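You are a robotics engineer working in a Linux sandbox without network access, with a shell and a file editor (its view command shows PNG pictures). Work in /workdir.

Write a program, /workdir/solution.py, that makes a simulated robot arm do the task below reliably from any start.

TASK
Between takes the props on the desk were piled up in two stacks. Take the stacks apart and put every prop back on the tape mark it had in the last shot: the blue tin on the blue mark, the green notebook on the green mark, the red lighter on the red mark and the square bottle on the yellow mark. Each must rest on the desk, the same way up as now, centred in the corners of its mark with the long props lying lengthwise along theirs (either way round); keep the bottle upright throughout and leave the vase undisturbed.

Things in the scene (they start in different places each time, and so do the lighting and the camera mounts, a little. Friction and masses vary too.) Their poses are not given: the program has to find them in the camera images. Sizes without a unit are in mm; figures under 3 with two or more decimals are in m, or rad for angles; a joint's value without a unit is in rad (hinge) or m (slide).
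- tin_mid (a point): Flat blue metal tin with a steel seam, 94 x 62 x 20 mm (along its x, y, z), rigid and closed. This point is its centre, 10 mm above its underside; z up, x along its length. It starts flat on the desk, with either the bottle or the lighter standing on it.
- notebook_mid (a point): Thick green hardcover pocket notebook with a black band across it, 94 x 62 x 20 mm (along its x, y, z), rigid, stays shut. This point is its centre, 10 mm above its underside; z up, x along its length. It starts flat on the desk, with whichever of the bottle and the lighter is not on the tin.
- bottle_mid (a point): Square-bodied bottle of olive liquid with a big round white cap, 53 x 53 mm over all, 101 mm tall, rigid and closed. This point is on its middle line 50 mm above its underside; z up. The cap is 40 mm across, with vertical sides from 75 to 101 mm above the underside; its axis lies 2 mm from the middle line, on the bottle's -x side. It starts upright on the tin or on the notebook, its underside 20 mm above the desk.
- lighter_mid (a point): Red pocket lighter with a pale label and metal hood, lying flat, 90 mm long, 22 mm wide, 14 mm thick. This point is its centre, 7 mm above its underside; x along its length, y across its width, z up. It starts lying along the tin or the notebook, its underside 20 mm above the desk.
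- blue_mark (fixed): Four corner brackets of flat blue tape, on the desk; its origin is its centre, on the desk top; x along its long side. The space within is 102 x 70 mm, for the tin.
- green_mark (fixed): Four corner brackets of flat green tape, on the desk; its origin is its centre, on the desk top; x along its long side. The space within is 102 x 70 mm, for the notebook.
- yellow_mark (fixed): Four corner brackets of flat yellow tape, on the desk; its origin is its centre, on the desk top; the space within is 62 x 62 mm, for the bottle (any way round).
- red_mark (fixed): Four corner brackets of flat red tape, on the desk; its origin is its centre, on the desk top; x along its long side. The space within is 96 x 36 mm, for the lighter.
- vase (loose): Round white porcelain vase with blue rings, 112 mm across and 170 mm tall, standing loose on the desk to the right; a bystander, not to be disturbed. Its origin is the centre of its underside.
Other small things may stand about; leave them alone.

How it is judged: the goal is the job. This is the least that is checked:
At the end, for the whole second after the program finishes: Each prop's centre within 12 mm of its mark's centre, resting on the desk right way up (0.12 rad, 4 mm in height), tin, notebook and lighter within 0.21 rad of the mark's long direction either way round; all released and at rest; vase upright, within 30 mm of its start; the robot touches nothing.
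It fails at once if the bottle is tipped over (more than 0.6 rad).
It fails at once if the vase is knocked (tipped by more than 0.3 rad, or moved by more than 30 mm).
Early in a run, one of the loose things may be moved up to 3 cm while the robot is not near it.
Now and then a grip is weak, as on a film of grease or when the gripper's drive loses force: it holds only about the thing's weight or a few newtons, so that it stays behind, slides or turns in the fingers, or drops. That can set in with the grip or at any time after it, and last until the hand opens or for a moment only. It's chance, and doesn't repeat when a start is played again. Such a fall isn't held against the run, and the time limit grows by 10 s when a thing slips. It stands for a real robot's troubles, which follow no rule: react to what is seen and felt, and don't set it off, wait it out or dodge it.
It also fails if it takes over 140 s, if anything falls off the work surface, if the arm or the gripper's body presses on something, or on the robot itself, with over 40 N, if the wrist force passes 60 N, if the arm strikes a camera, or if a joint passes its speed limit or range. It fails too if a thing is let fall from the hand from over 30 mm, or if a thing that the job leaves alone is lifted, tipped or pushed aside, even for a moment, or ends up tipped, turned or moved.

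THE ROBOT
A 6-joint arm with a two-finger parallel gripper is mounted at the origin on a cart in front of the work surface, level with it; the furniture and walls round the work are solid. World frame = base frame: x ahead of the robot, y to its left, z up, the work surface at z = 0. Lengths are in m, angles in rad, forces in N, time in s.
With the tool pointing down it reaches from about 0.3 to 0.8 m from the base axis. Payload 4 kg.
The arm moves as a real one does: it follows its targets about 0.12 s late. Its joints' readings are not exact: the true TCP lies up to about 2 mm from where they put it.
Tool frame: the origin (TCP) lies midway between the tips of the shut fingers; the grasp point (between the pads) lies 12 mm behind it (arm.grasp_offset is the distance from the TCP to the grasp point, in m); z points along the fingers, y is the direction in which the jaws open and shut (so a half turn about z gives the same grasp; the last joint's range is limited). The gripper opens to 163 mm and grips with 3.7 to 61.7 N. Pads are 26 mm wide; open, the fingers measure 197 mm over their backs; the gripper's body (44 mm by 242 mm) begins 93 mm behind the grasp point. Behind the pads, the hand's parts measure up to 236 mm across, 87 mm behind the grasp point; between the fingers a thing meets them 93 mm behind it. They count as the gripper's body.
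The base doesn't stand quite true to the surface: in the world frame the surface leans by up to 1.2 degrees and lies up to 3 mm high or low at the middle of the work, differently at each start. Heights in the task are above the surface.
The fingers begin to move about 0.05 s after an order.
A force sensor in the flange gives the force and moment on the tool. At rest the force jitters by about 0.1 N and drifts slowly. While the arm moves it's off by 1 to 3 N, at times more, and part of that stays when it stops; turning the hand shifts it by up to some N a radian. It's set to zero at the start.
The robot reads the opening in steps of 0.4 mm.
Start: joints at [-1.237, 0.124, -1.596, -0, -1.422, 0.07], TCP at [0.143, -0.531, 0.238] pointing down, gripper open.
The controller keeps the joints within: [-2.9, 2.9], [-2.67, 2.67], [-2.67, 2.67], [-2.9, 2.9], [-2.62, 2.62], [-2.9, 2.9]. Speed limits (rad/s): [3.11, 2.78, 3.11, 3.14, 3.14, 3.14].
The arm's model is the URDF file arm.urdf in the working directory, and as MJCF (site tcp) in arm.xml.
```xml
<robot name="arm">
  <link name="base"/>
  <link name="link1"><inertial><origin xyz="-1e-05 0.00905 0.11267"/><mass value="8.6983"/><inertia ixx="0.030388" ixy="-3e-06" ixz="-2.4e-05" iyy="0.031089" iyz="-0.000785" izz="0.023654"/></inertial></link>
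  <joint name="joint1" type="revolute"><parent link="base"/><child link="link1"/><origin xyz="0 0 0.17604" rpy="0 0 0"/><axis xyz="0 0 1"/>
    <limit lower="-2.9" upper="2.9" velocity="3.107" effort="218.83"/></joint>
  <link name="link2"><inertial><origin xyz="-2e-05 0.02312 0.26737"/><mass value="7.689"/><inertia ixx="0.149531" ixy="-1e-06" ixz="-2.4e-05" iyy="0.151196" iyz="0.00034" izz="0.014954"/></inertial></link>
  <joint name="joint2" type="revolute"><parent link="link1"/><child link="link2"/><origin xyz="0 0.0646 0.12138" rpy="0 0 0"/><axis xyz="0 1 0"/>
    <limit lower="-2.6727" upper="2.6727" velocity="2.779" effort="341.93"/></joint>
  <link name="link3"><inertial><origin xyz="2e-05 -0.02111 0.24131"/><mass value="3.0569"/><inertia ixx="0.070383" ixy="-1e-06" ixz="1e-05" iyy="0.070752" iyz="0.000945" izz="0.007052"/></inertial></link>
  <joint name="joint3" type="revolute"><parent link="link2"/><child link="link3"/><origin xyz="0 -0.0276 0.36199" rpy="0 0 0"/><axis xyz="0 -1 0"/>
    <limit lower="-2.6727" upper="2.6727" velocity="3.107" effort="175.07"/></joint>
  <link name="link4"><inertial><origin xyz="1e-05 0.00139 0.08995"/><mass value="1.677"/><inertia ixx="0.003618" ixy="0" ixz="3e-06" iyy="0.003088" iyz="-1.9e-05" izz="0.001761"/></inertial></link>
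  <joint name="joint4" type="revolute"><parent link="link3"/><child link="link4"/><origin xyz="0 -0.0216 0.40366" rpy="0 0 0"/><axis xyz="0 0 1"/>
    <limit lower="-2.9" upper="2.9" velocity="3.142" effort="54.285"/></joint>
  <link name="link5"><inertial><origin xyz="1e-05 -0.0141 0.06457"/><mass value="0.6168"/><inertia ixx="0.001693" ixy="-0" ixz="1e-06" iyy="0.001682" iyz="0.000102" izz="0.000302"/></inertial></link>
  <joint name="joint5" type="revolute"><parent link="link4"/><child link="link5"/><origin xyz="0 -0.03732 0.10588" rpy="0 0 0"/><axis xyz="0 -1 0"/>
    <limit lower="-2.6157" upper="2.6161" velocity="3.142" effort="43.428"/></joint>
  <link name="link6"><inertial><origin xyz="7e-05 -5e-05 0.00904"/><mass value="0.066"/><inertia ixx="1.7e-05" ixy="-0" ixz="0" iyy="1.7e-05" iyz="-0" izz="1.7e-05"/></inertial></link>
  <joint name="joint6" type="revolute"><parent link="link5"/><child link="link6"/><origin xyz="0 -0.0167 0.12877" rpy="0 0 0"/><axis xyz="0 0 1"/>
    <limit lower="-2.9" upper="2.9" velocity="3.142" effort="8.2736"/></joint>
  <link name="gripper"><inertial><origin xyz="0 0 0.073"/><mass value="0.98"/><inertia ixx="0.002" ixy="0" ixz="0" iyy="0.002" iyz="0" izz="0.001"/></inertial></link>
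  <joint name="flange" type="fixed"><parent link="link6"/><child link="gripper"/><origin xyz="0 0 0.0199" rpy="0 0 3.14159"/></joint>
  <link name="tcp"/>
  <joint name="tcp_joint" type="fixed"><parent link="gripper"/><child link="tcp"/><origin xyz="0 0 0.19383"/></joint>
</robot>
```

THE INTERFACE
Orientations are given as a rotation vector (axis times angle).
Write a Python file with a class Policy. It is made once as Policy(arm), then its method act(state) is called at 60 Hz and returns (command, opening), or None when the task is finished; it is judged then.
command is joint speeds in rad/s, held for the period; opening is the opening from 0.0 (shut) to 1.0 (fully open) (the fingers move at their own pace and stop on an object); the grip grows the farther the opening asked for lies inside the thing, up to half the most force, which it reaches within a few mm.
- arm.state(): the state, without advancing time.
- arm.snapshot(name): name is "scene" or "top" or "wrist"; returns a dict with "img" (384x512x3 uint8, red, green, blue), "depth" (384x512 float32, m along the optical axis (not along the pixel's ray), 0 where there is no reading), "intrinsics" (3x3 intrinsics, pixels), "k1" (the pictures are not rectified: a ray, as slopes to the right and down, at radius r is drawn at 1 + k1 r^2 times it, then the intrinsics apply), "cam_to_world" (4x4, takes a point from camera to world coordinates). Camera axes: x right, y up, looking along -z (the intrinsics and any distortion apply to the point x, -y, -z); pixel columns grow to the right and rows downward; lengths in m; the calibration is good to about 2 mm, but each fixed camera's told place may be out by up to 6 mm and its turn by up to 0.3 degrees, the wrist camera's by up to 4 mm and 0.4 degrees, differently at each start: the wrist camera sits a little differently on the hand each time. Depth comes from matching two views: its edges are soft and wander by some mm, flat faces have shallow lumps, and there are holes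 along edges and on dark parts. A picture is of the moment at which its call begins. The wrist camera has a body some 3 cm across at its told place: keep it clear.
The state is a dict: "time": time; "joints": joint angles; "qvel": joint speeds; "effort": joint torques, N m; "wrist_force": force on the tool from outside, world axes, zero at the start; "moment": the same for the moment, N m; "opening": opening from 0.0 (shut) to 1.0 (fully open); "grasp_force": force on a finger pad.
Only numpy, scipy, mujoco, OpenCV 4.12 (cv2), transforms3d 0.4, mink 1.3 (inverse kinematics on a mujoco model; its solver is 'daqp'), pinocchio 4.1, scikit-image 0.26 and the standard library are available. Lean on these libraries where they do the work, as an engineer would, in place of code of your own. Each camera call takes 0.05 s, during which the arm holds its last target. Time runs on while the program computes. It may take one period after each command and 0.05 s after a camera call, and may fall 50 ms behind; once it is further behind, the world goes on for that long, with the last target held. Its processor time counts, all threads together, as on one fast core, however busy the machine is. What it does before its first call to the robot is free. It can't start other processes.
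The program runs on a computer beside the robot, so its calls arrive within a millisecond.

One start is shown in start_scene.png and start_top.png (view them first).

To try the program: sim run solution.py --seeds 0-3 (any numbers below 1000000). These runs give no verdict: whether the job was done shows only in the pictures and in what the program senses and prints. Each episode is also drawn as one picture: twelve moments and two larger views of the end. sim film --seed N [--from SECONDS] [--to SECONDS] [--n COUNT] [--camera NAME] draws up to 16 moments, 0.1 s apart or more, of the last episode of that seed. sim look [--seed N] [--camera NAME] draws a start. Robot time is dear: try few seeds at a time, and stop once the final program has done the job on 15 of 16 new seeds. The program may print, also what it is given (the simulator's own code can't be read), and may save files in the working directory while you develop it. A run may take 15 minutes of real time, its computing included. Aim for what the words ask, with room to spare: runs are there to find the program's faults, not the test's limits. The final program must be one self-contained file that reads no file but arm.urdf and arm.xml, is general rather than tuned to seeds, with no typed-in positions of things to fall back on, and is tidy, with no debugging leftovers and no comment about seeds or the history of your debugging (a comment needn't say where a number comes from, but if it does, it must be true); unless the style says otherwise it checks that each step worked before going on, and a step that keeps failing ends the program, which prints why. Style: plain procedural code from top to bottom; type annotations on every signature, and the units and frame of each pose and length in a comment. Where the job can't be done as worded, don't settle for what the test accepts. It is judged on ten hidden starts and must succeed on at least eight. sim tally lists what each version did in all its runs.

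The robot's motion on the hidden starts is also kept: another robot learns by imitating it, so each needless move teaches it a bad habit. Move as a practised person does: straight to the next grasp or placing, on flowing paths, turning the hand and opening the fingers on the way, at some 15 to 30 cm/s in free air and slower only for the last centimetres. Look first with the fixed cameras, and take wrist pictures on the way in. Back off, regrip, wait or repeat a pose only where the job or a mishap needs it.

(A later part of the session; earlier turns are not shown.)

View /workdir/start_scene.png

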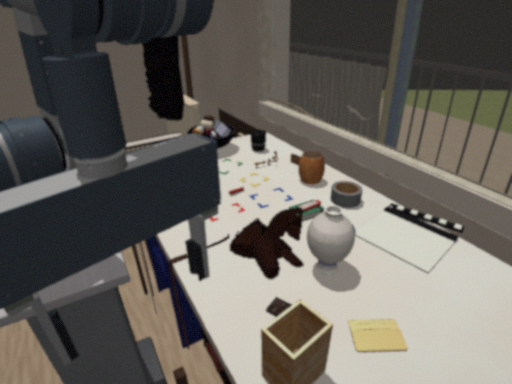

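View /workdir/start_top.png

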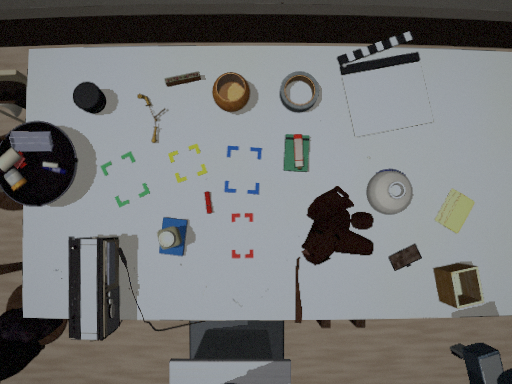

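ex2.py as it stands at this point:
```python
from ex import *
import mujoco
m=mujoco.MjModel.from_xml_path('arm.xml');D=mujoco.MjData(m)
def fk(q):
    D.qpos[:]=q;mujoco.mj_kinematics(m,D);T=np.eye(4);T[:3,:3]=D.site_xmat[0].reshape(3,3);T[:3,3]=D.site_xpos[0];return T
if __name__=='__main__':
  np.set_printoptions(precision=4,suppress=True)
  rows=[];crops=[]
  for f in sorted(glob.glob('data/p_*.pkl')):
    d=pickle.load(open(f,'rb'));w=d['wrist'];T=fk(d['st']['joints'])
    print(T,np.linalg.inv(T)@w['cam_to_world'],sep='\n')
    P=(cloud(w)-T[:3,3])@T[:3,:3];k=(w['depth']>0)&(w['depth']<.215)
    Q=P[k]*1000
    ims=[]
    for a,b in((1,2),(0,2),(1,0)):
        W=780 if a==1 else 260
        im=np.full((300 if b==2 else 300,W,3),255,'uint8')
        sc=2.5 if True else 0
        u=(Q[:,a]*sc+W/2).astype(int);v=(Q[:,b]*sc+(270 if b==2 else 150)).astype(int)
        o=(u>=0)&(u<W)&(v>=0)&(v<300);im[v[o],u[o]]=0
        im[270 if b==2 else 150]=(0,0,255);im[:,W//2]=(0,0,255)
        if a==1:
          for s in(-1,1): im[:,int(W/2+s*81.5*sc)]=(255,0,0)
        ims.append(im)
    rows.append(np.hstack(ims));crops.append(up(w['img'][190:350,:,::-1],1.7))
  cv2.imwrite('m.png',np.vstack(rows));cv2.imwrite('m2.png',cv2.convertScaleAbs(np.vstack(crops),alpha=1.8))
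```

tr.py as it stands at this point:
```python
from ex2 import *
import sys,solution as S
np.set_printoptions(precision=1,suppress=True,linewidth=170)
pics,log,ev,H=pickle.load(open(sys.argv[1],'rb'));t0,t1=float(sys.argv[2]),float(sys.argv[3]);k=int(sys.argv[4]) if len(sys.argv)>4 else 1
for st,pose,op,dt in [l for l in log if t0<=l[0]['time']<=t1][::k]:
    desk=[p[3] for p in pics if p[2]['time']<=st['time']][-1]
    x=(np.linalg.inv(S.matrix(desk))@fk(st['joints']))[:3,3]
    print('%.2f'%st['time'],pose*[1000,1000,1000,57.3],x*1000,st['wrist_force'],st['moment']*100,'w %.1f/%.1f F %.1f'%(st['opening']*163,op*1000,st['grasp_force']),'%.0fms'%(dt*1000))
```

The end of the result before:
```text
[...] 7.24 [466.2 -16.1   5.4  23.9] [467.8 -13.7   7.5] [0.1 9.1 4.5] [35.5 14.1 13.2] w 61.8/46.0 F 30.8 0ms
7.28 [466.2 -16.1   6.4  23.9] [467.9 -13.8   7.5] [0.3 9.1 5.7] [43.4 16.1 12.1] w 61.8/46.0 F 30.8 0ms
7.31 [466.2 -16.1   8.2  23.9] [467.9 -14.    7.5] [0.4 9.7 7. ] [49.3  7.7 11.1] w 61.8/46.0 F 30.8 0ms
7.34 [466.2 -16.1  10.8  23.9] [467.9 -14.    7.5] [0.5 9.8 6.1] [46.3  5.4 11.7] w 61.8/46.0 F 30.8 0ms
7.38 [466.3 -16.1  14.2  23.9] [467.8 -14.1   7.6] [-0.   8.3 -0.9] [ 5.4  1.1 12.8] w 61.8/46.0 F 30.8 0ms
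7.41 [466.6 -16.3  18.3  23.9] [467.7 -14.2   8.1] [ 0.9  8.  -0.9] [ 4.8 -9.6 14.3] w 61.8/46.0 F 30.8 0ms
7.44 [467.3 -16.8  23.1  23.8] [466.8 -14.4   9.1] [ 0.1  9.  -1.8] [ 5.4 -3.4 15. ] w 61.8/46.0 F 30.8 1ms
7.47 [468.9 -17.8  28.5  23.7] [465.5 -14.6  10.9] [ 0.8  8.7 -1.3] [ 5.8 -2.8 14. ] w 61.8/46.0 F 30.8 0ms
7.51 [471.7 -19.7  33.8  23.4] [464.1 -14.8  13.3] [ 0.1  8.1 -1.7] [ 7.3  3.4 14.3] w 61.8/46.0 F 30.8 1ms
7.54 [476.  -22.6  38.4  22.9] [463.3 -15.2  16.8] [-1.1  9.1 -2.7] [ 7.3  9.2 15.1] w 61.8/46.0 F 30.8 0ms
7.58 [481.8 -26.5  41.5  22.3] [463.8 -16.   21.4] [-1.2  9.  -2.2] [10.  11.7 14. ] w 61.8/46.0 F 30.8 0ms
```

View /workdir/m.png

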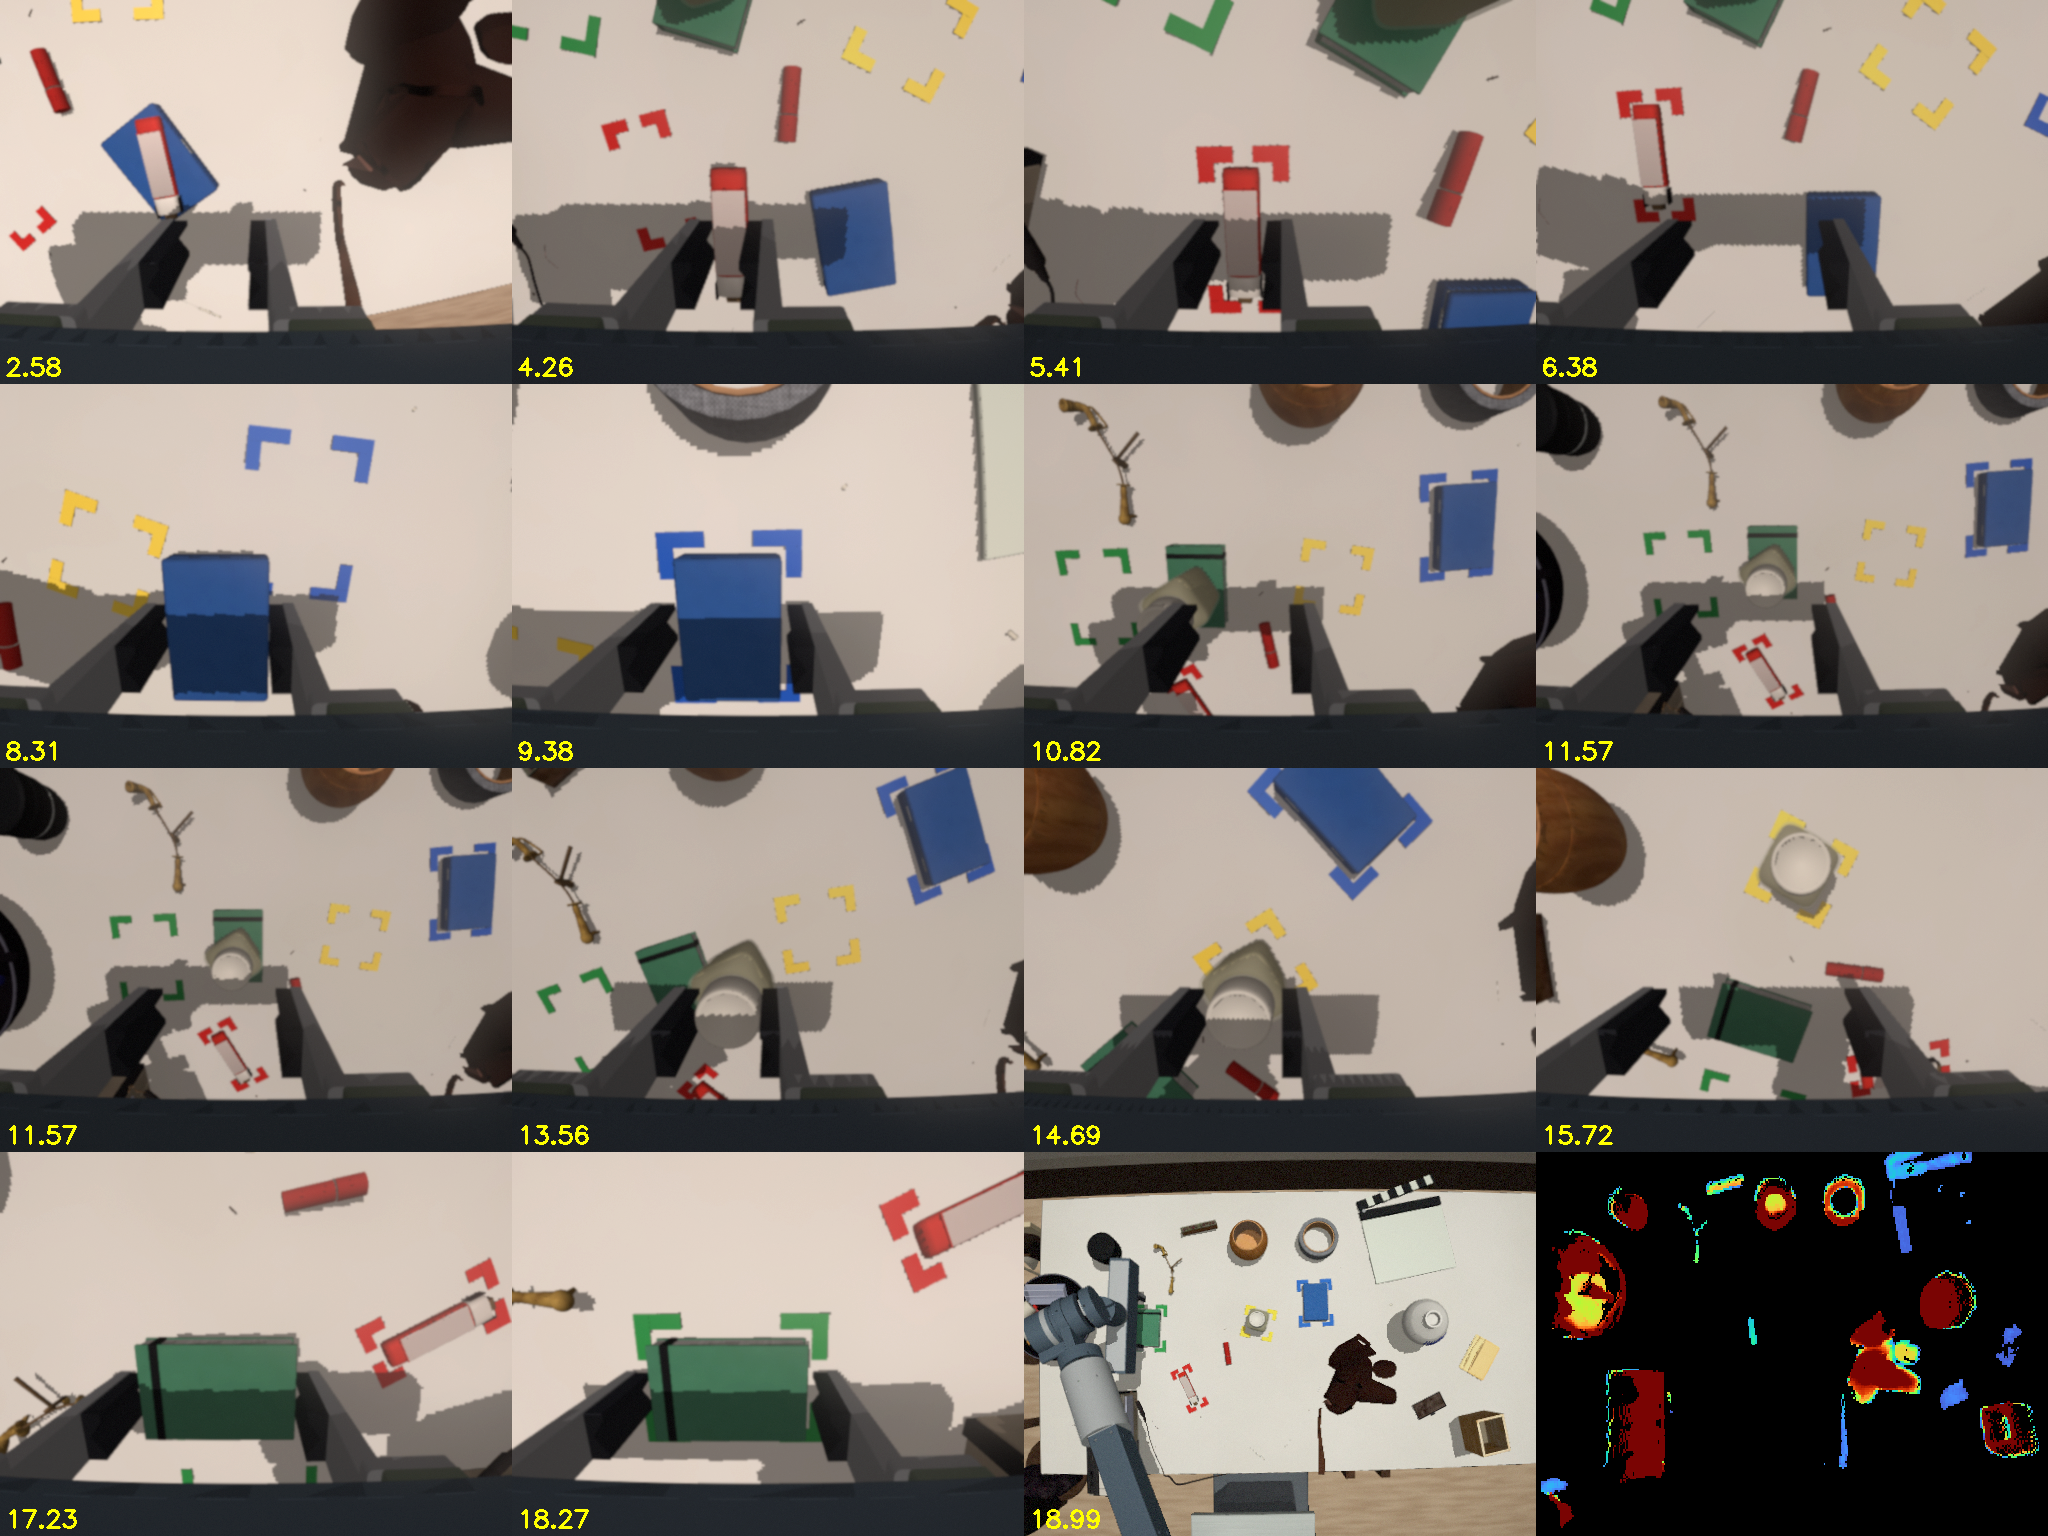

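```bash
cd /workdir; cat > sid.py <<'E'
from ex2 import *
from scipy.optimize import least_squares
np.set_printoptions(precision=3,suppress=True,linewidth=170)
D_=[]
for f in sorted(glob.glob('data/h_*.pkl')):
    pics,log=pickle.load(open(f,'rb'))
    t=np.array([l[0]['time'] for l in log]);Q=np.array([l[1] for l in log]);M=np.array([l[0]['joints'] for l in log]);V=np.array([l[0]['qvel'] for l in log]);E=np.array([l[0]['effort'] for l in log])
    n=np.rint(t*60).astype(int);n[0]=n[1]-1;g=np.arange(n[0],n[-1]+1);idx=np.searchsorted(n,g,'right')-1
    D_.append((Q[idx],np.c_[tuple(np.interp(g,n,M[:,j]) for j in range(6))],np.c_[tuple(np.interp(g,n,V[:,j]) for j in range(6))]))
for Q,M,V in D_:
  for j in (0,1,2):
    dq=np.diff(Q[:,j],prepend=Q[0,j]);K=40
    A=np.c_[tuple(np.r_[np.zeros(k),dq[:len(dq)-k]] for k in range(K))];y=M[:,j]-Q[:,j]
    sg=np.zeros(len(y));s=0
    for i in range(len(y)):
        s=np.clip(s+V[i,j]/60/.0003,-1,1);sg[i]=s
    A2=np.c_[A,sg,np.ones(len(y))];R=np.diff(np.eye(K+2)[:K],2,axis=0)*.002
    c=np.linalg.lstsq(np.r_[A2,R],np.r_[y,np.zeros(len(R))],rcond=None)[0]
    print(j,'step',(1+c[:K:2]),'fric',c[K]*1000,'res mrad',(y-A2@c).std()*1000)
Q,M,V=D_[1]
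for i in range(330,420,2): print(i,(Q[i,1:3]-Q[419,1:3])*1000,(M[i,1:3]-Q[419,1:3])*1000,(M[i,1:3]-Q[i-8,1:3])*1000)
E
python sid.py; for f in data/r_*; do python tr.py $f 5.3 5.8 2; done
```

```text
0 step [-0.126  0.012  0.184  0.381  0.649  0.801  0.898  0.966  0.991  1.003  1.009  1.008  1.008  1.006  1.005  1.005  1.003  1.001  1.006  1.001] fric 0.1907263795517205 res mrad 0.5666801816341529
1 step [-0.658  0.054  0.069  0.323  0.556  0.765  0.931  1.036  1.086  1.09   1.053  1.007  0.981  0.984  1.016  1.017  1.01   1.014  0.984  0.995] fric 0.3245671378684863 res mrad 1.5883078400045834
2 step [-0.396  0.017  0.09   0.3    0.598  0.796  0.951  1.035  1.058  1.049  1.016  0.983  0.97   0.984  1.013  1.005  1.009  1.015  0.967  1.006] fric 0.02094308056616854 res mrad 1.875494196223886
0 step [-0.155  0.023  0.195  0.375  0.655  0.801  0.888  0.961  0.983  0.993  1.002  1.002  1.003  1.005  1.004  1.008  1.007  1.006  1.013  1.004] fric 0.1408586606298435 res mrad 0.6307809862112531
1 step [ 0.19  -0.042  0.079  0.265  0.494  0.722  0.9    1.019  1.079  1.093  1.079  1.054  1.039  1.028  1.049  1.     0.977  0.933  1.023  0.991] fric -0.5154772326949375 res mrad 1.9932597035768729
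2 step [ 0.111 -0.039  0.074  0.317  0.55   0.781  0.945  1.038  1.072  1.067  1.037  1.003  1.007  0.982  1.014  0.992  0.99   0.945  1.054  0.967] fric -1.7272344253050982 res mrad 2.163417627145177
330 [-15.492  48.361] [-16.023  49.707] [-0.474  1.115]
332 [-15.128  46.9  ] [-16.021  49.709] [-0.472  1.116]
334 [-14.233  43.4  ] [-16.022  49.707] [-0.481  1.144]
336 [-12.64   37.474] [-15.969  49.71 ] [-0.428  1.148]
338 [-10.216  29.109] [-15.754  49.709] [-0.262  1.348]
340 [-6.862 18.601] [-15.291  49.336] [-0.163  2.436]
342 [-2.526  6.472] [-14.411  47.149] [-0.178  3.749]
344 [ 2.763 -6.616] [-12.931  42.231] [-0.291  4.757]
346 [  8.872 -19.951] [-10.656  34.303] [-0.439  5.195]
348 [  8.872 -19.951] [-7.097 23.301] [-0.235  4.7  ]
350 [ 12.161 -26.494] [-3.538 12.299] [-1.012  5.826]
352 [ 18.996 -38.934] [0.438 1.727] [-2.325  8.343]
354 [ 25.828 -50.073] [ 4.397 -7.578] [-4.475 12.373]
356 [ 32.201 -59.506] [  8.666 -16.489] [-0.206  3.463]
358 [ 37.674 -66.983] [ 13.524 -25.699] [1.363 0.795]
360 [ 41.903 -72.412] [ 19.032 -35.318] [0.036 3.616]
362 [ 44.713 -75.87 ] [ 24.992 -44.984] [-0.836  5.089]
364 [ 46.169 -77.616] [ 31.023 -54.063] [-1.178  5.443]
366 [ 46.604 -78.133] [ 36.652 -61.912] [-1.023  5.07 ]
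368 [ 46.622 -78.154] [ 41.427 -68.067] [-0.475  4.346]
370 [ 46.622 -78.154] [ 45.001 -72.325] [0.288 3.545]
372 [ 46.622 -78.154] [ 47.221 -74.75 ] [1.052 2.866]
374 [ 46.622 -78.154] [ 48.188 -75.688] [1.584 2.445]
376 [ 46.622 -78.154] [ 48.238 -75.655] [1.616 2.5  ]
378 [ 46.622 -78.154] [ 48.263 -75.72 ] [1.641 2.435]
380 [ 46.622 -78.154] [ 48.242 -75.665] [1.62 2.49]
382 [ 46.622 -78.154] [ 48.225 -75.691] [1.602 2.463]
384 [ 46.622 -78.154] [ 48.106 -75.695] [1.484 2.46 ]
386 [ 46.622 -78.154] [ 47.9   -75.679] [1.278 2.475]
388 [ 46.622 -78.154] [ 47.644 -75.689] [1.021 2.466]
390 [ 46.622 -78.154] [ 47.361 -75.686] [0.738 2.469]
392 [ 46.622 -78.154] [ 47.086 -75.683] [0.463 2.471]
394 [ 46.604 -78.133] [ 46.873 -75.685] [0.25  2.469]
396 [ 46.604 -78.133] [ 46.708 -75.687] [0.085 2.468]
398 [ 46.604 -78.133] [ 46.543 -75.688] [-0.08   2.466]
400 [ 46.482 -77.988] [ 46.378 -75.689] [-0.245  2.465]
402 [ 45.598 -76.931] [ 46.314 -75.685] [-0.29   2.448]
404 [ 43.491 -74.373] [ 46.257 -75.688] [-0.347  2.445]
406 [ 39.966 -69.948] [ 46.108 -75.698] [-0.496  2.435]
408 [ 35.082 -63.493] [ 45.651 -75.699] [-0.832  2.288]
410 [ 29.108 -55.016] [ 44.579 -75.651] [-1.019  1.28 ]
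412 [ 22.446 -44.69 ] [ 42.587 -74.656] [-0.904 -0.283]
414 [ 15.555 -32.843] [ 39.441 -71.598] [-0.525 -1.65 ]
416 [  8.872 -19.952] [ 35.025 -65.918] [-0.057 -2.426]
418 [ 2.759 -6.619] [ 29.489 -57.747] [ 0.381 -2.731]
5.31 [489.3  -5.8  17.6   7.5] [499.1  -7.5  40. ] [-9.4 -6.3 -1.4] [-18.8  40.2   7.2] w 21.4/6.0 F 30.8 0ms
5.34 [489.2  -5.8  14.    7.5] [494.5  -7.1  35.7] [-11.   -4.8   0.6] [-15.5  45.2   9.7] w 21.4/6.0 F 30.8 0ms
5.38 [489.2  -5.8  11.2   7.5] [491.3  -6.8  31. ] [-10.5  -4.5  -0. ] [-15.8  41.    8. ] w 21.4/6.0 F 30.8 1ms
5.41 [489.2  -5.8   9.2   7.5] [489.5  -6.6  26.7] [-10.8  -4.5  -0.9] [-18.7  39.6   8.4] w 21.4/6.0 F 30.8 1ms
5.44 [489.2  -5.8   7.8   7.5] [488.9  -6.5  22.6] [-10.4  -6.    0.2] [-21.6  38.2   8.1] w 21.4/6.0 F 30.8 0ms
5.47 [489.2  -5.8   6.9   7.5] [488.9  -6.4  18.8] [-10.   -5.2  -0.2] [-18.   34.4   8. ] w 21.4/6.0 F 30.8 0ms
5.51 [489.2  -5.8   6.2   7.5] [489.   -6.3  15.3] [-9.3 -6.  -0. ] [-19.   27.6   8.1] w 21.4/6.0 F 30.8 0ms
5.54 [489.2  -5.8   5.6   7.5] [488.7  -6.3  12. ] [-9.5 -5.3 -0.5] [-18.9  32.6   8. ] w 21.4/6.0 F 30.8 0ms
5.58 [489.2  -5.8   4.9   7.5] [488.4  -6.3   9.4] [-9.6 -5.1 -0.3] [-17.7  31.    8.3] w 21.4/6.0 F 30.8 0ms
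5.61 [489.2  -5.8   4.2   7.5] [488.1  -6.2   7.4] [-9.9 -4.6 -0.3] [-18.   34.2   9.4] w 21.4/6.0 F 30.8 0ms
5.64 [489.2  -5.8   3.6   7.5] [488.1  -6.1   6.2] [-10.3  -5.1  -0.8] [-18.1  34.6   8.9] w 21.4/6.0 F 30.8 1ms
5.67 [489.2  -5.8   2.9   7.5] [488.4  -6.    5.4] [-9.  -5.4  0. ] [-19.5  31.7   8.1] w 21.4/6.0 F 30.8 0ms
5.71 [489.2  -5.8   2.2   7.5] [488.7  -5.9   5. ] [-9.1 -6.1 -0.2] [-20.5  30.8   8.2] w 21.4/6.0 F 30.8 0ms
5.74 [489.2  -5.8   1.6   7.5] [488.9  -5.8   4.7] [-8.9 -5.7  0.4] [-19.3  30.7   8.3] w 21.4/6.0 F 30.8 0ms
5.78 [489.2  -5.8   0.9   7.5] [489.1  -5.7   4.4] [-9.4 -5.5  0.3] [-18.6  31.7   8.8] w 21.4/6.0 F 30.8 0ms
5.31 [472.5 162.9   4.7  24.8] [473.9 161.3   3.7] [-1.  10.6  0.2] [13.9 14.4 15.8] w 22.1/32.0 F 0.0 2ms
5.34 [472.5 162.9   4.7  24.8] [474.  161.4   3.6] [ 2.9 10.3  2.5] [ 17.4 -23.2  13.9] w 25.6/32.0 F 0.0 1ms
5.38 [472.5 162.9   4.7  24.8] [473.7 161.2   3.2] [-0.5  8.5 -1.3] [ 0.5  8.  14.9] w 28.8/32.0 F 0.0 0ms
5.41 [472.5 162.9   4.7  24.8] [472.1 162.9   3.6] [0.9 8.8 0.6] [ 5.1 -5.  14.2] w 30.6/32.0 F 0.0 93ms
5.49 [472.5 162.9   5.   24.8] [471.9 162.8   4. ] [0.9 8.8 0.4] [ 4.5 -2.7 15.1] w 31.6/32.0 F 0.0 0ms
5.53 [472.5 162.9   6.   24.8] [472.1 162.9   4.3] [0.9 8.7 0.5] [ 4.8 -1.1 14.5] w 32.0/32.0 F 0.0 0ms
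5.56 [472.5 162.9   7.8  24.8] [472.3 163.    4.6] [1.3 8.8 0.4] [ 4.4 -2.5 14.2] w 32.0/32.0 F 0.0 0ms
5.59 [472.5 162.9  10.4  24.8] [472.5 163.1   5. ] [0.7 9.1 0.1] [ 6.  -3.  14.2] w 32.0/32.0 F 0.0 0ms
5.62 [472.5 162.9  13.8  24.8] [472.4 163.1   5.3] [0.1 9.  0. ] [ 5.  -3.1 14.5] w 32.0/32.0 F 0.0 0ms
5.66 [472.5 162.9  18.   24.8] [472.  162.9   5.9] [ 0.4  8.9 -0.6] [ 4.8 -1.6 14.6] w 32.0/32.0 F 0.0 0ms
5.69 [472.5 162.9  22.9  24.8] [471.5 162.8   7.1] [ 0.4  8.6 -1.3] [ 4.4 -1.6 14.5] w 32.0/32.0 F 0.0 0ms
5.72 [472.5 162.9  28.6  24.8] [471.1 162.6   9.2] [ 0.5  8.9 -1.5] [ 4.6 -1.6 14. ] w 32.0/32.0 F 0.0 0ms
5.76 [472.5 162.8  35.1  24.8] [470.9 162.6  12.4] [ 0.5  8.8 -1.6] [ 4.2 -1.7 13.4] w 32.0/80.0 F 0.0 0ms
5.79 [472.5 162.3  42.4  24.8] [470.9 162.7  16.6] [ 0.6  8.8 -2.1] [ 4.2 -1.7 13.8] w 32.0/80.0 F 0.0 0ms
```

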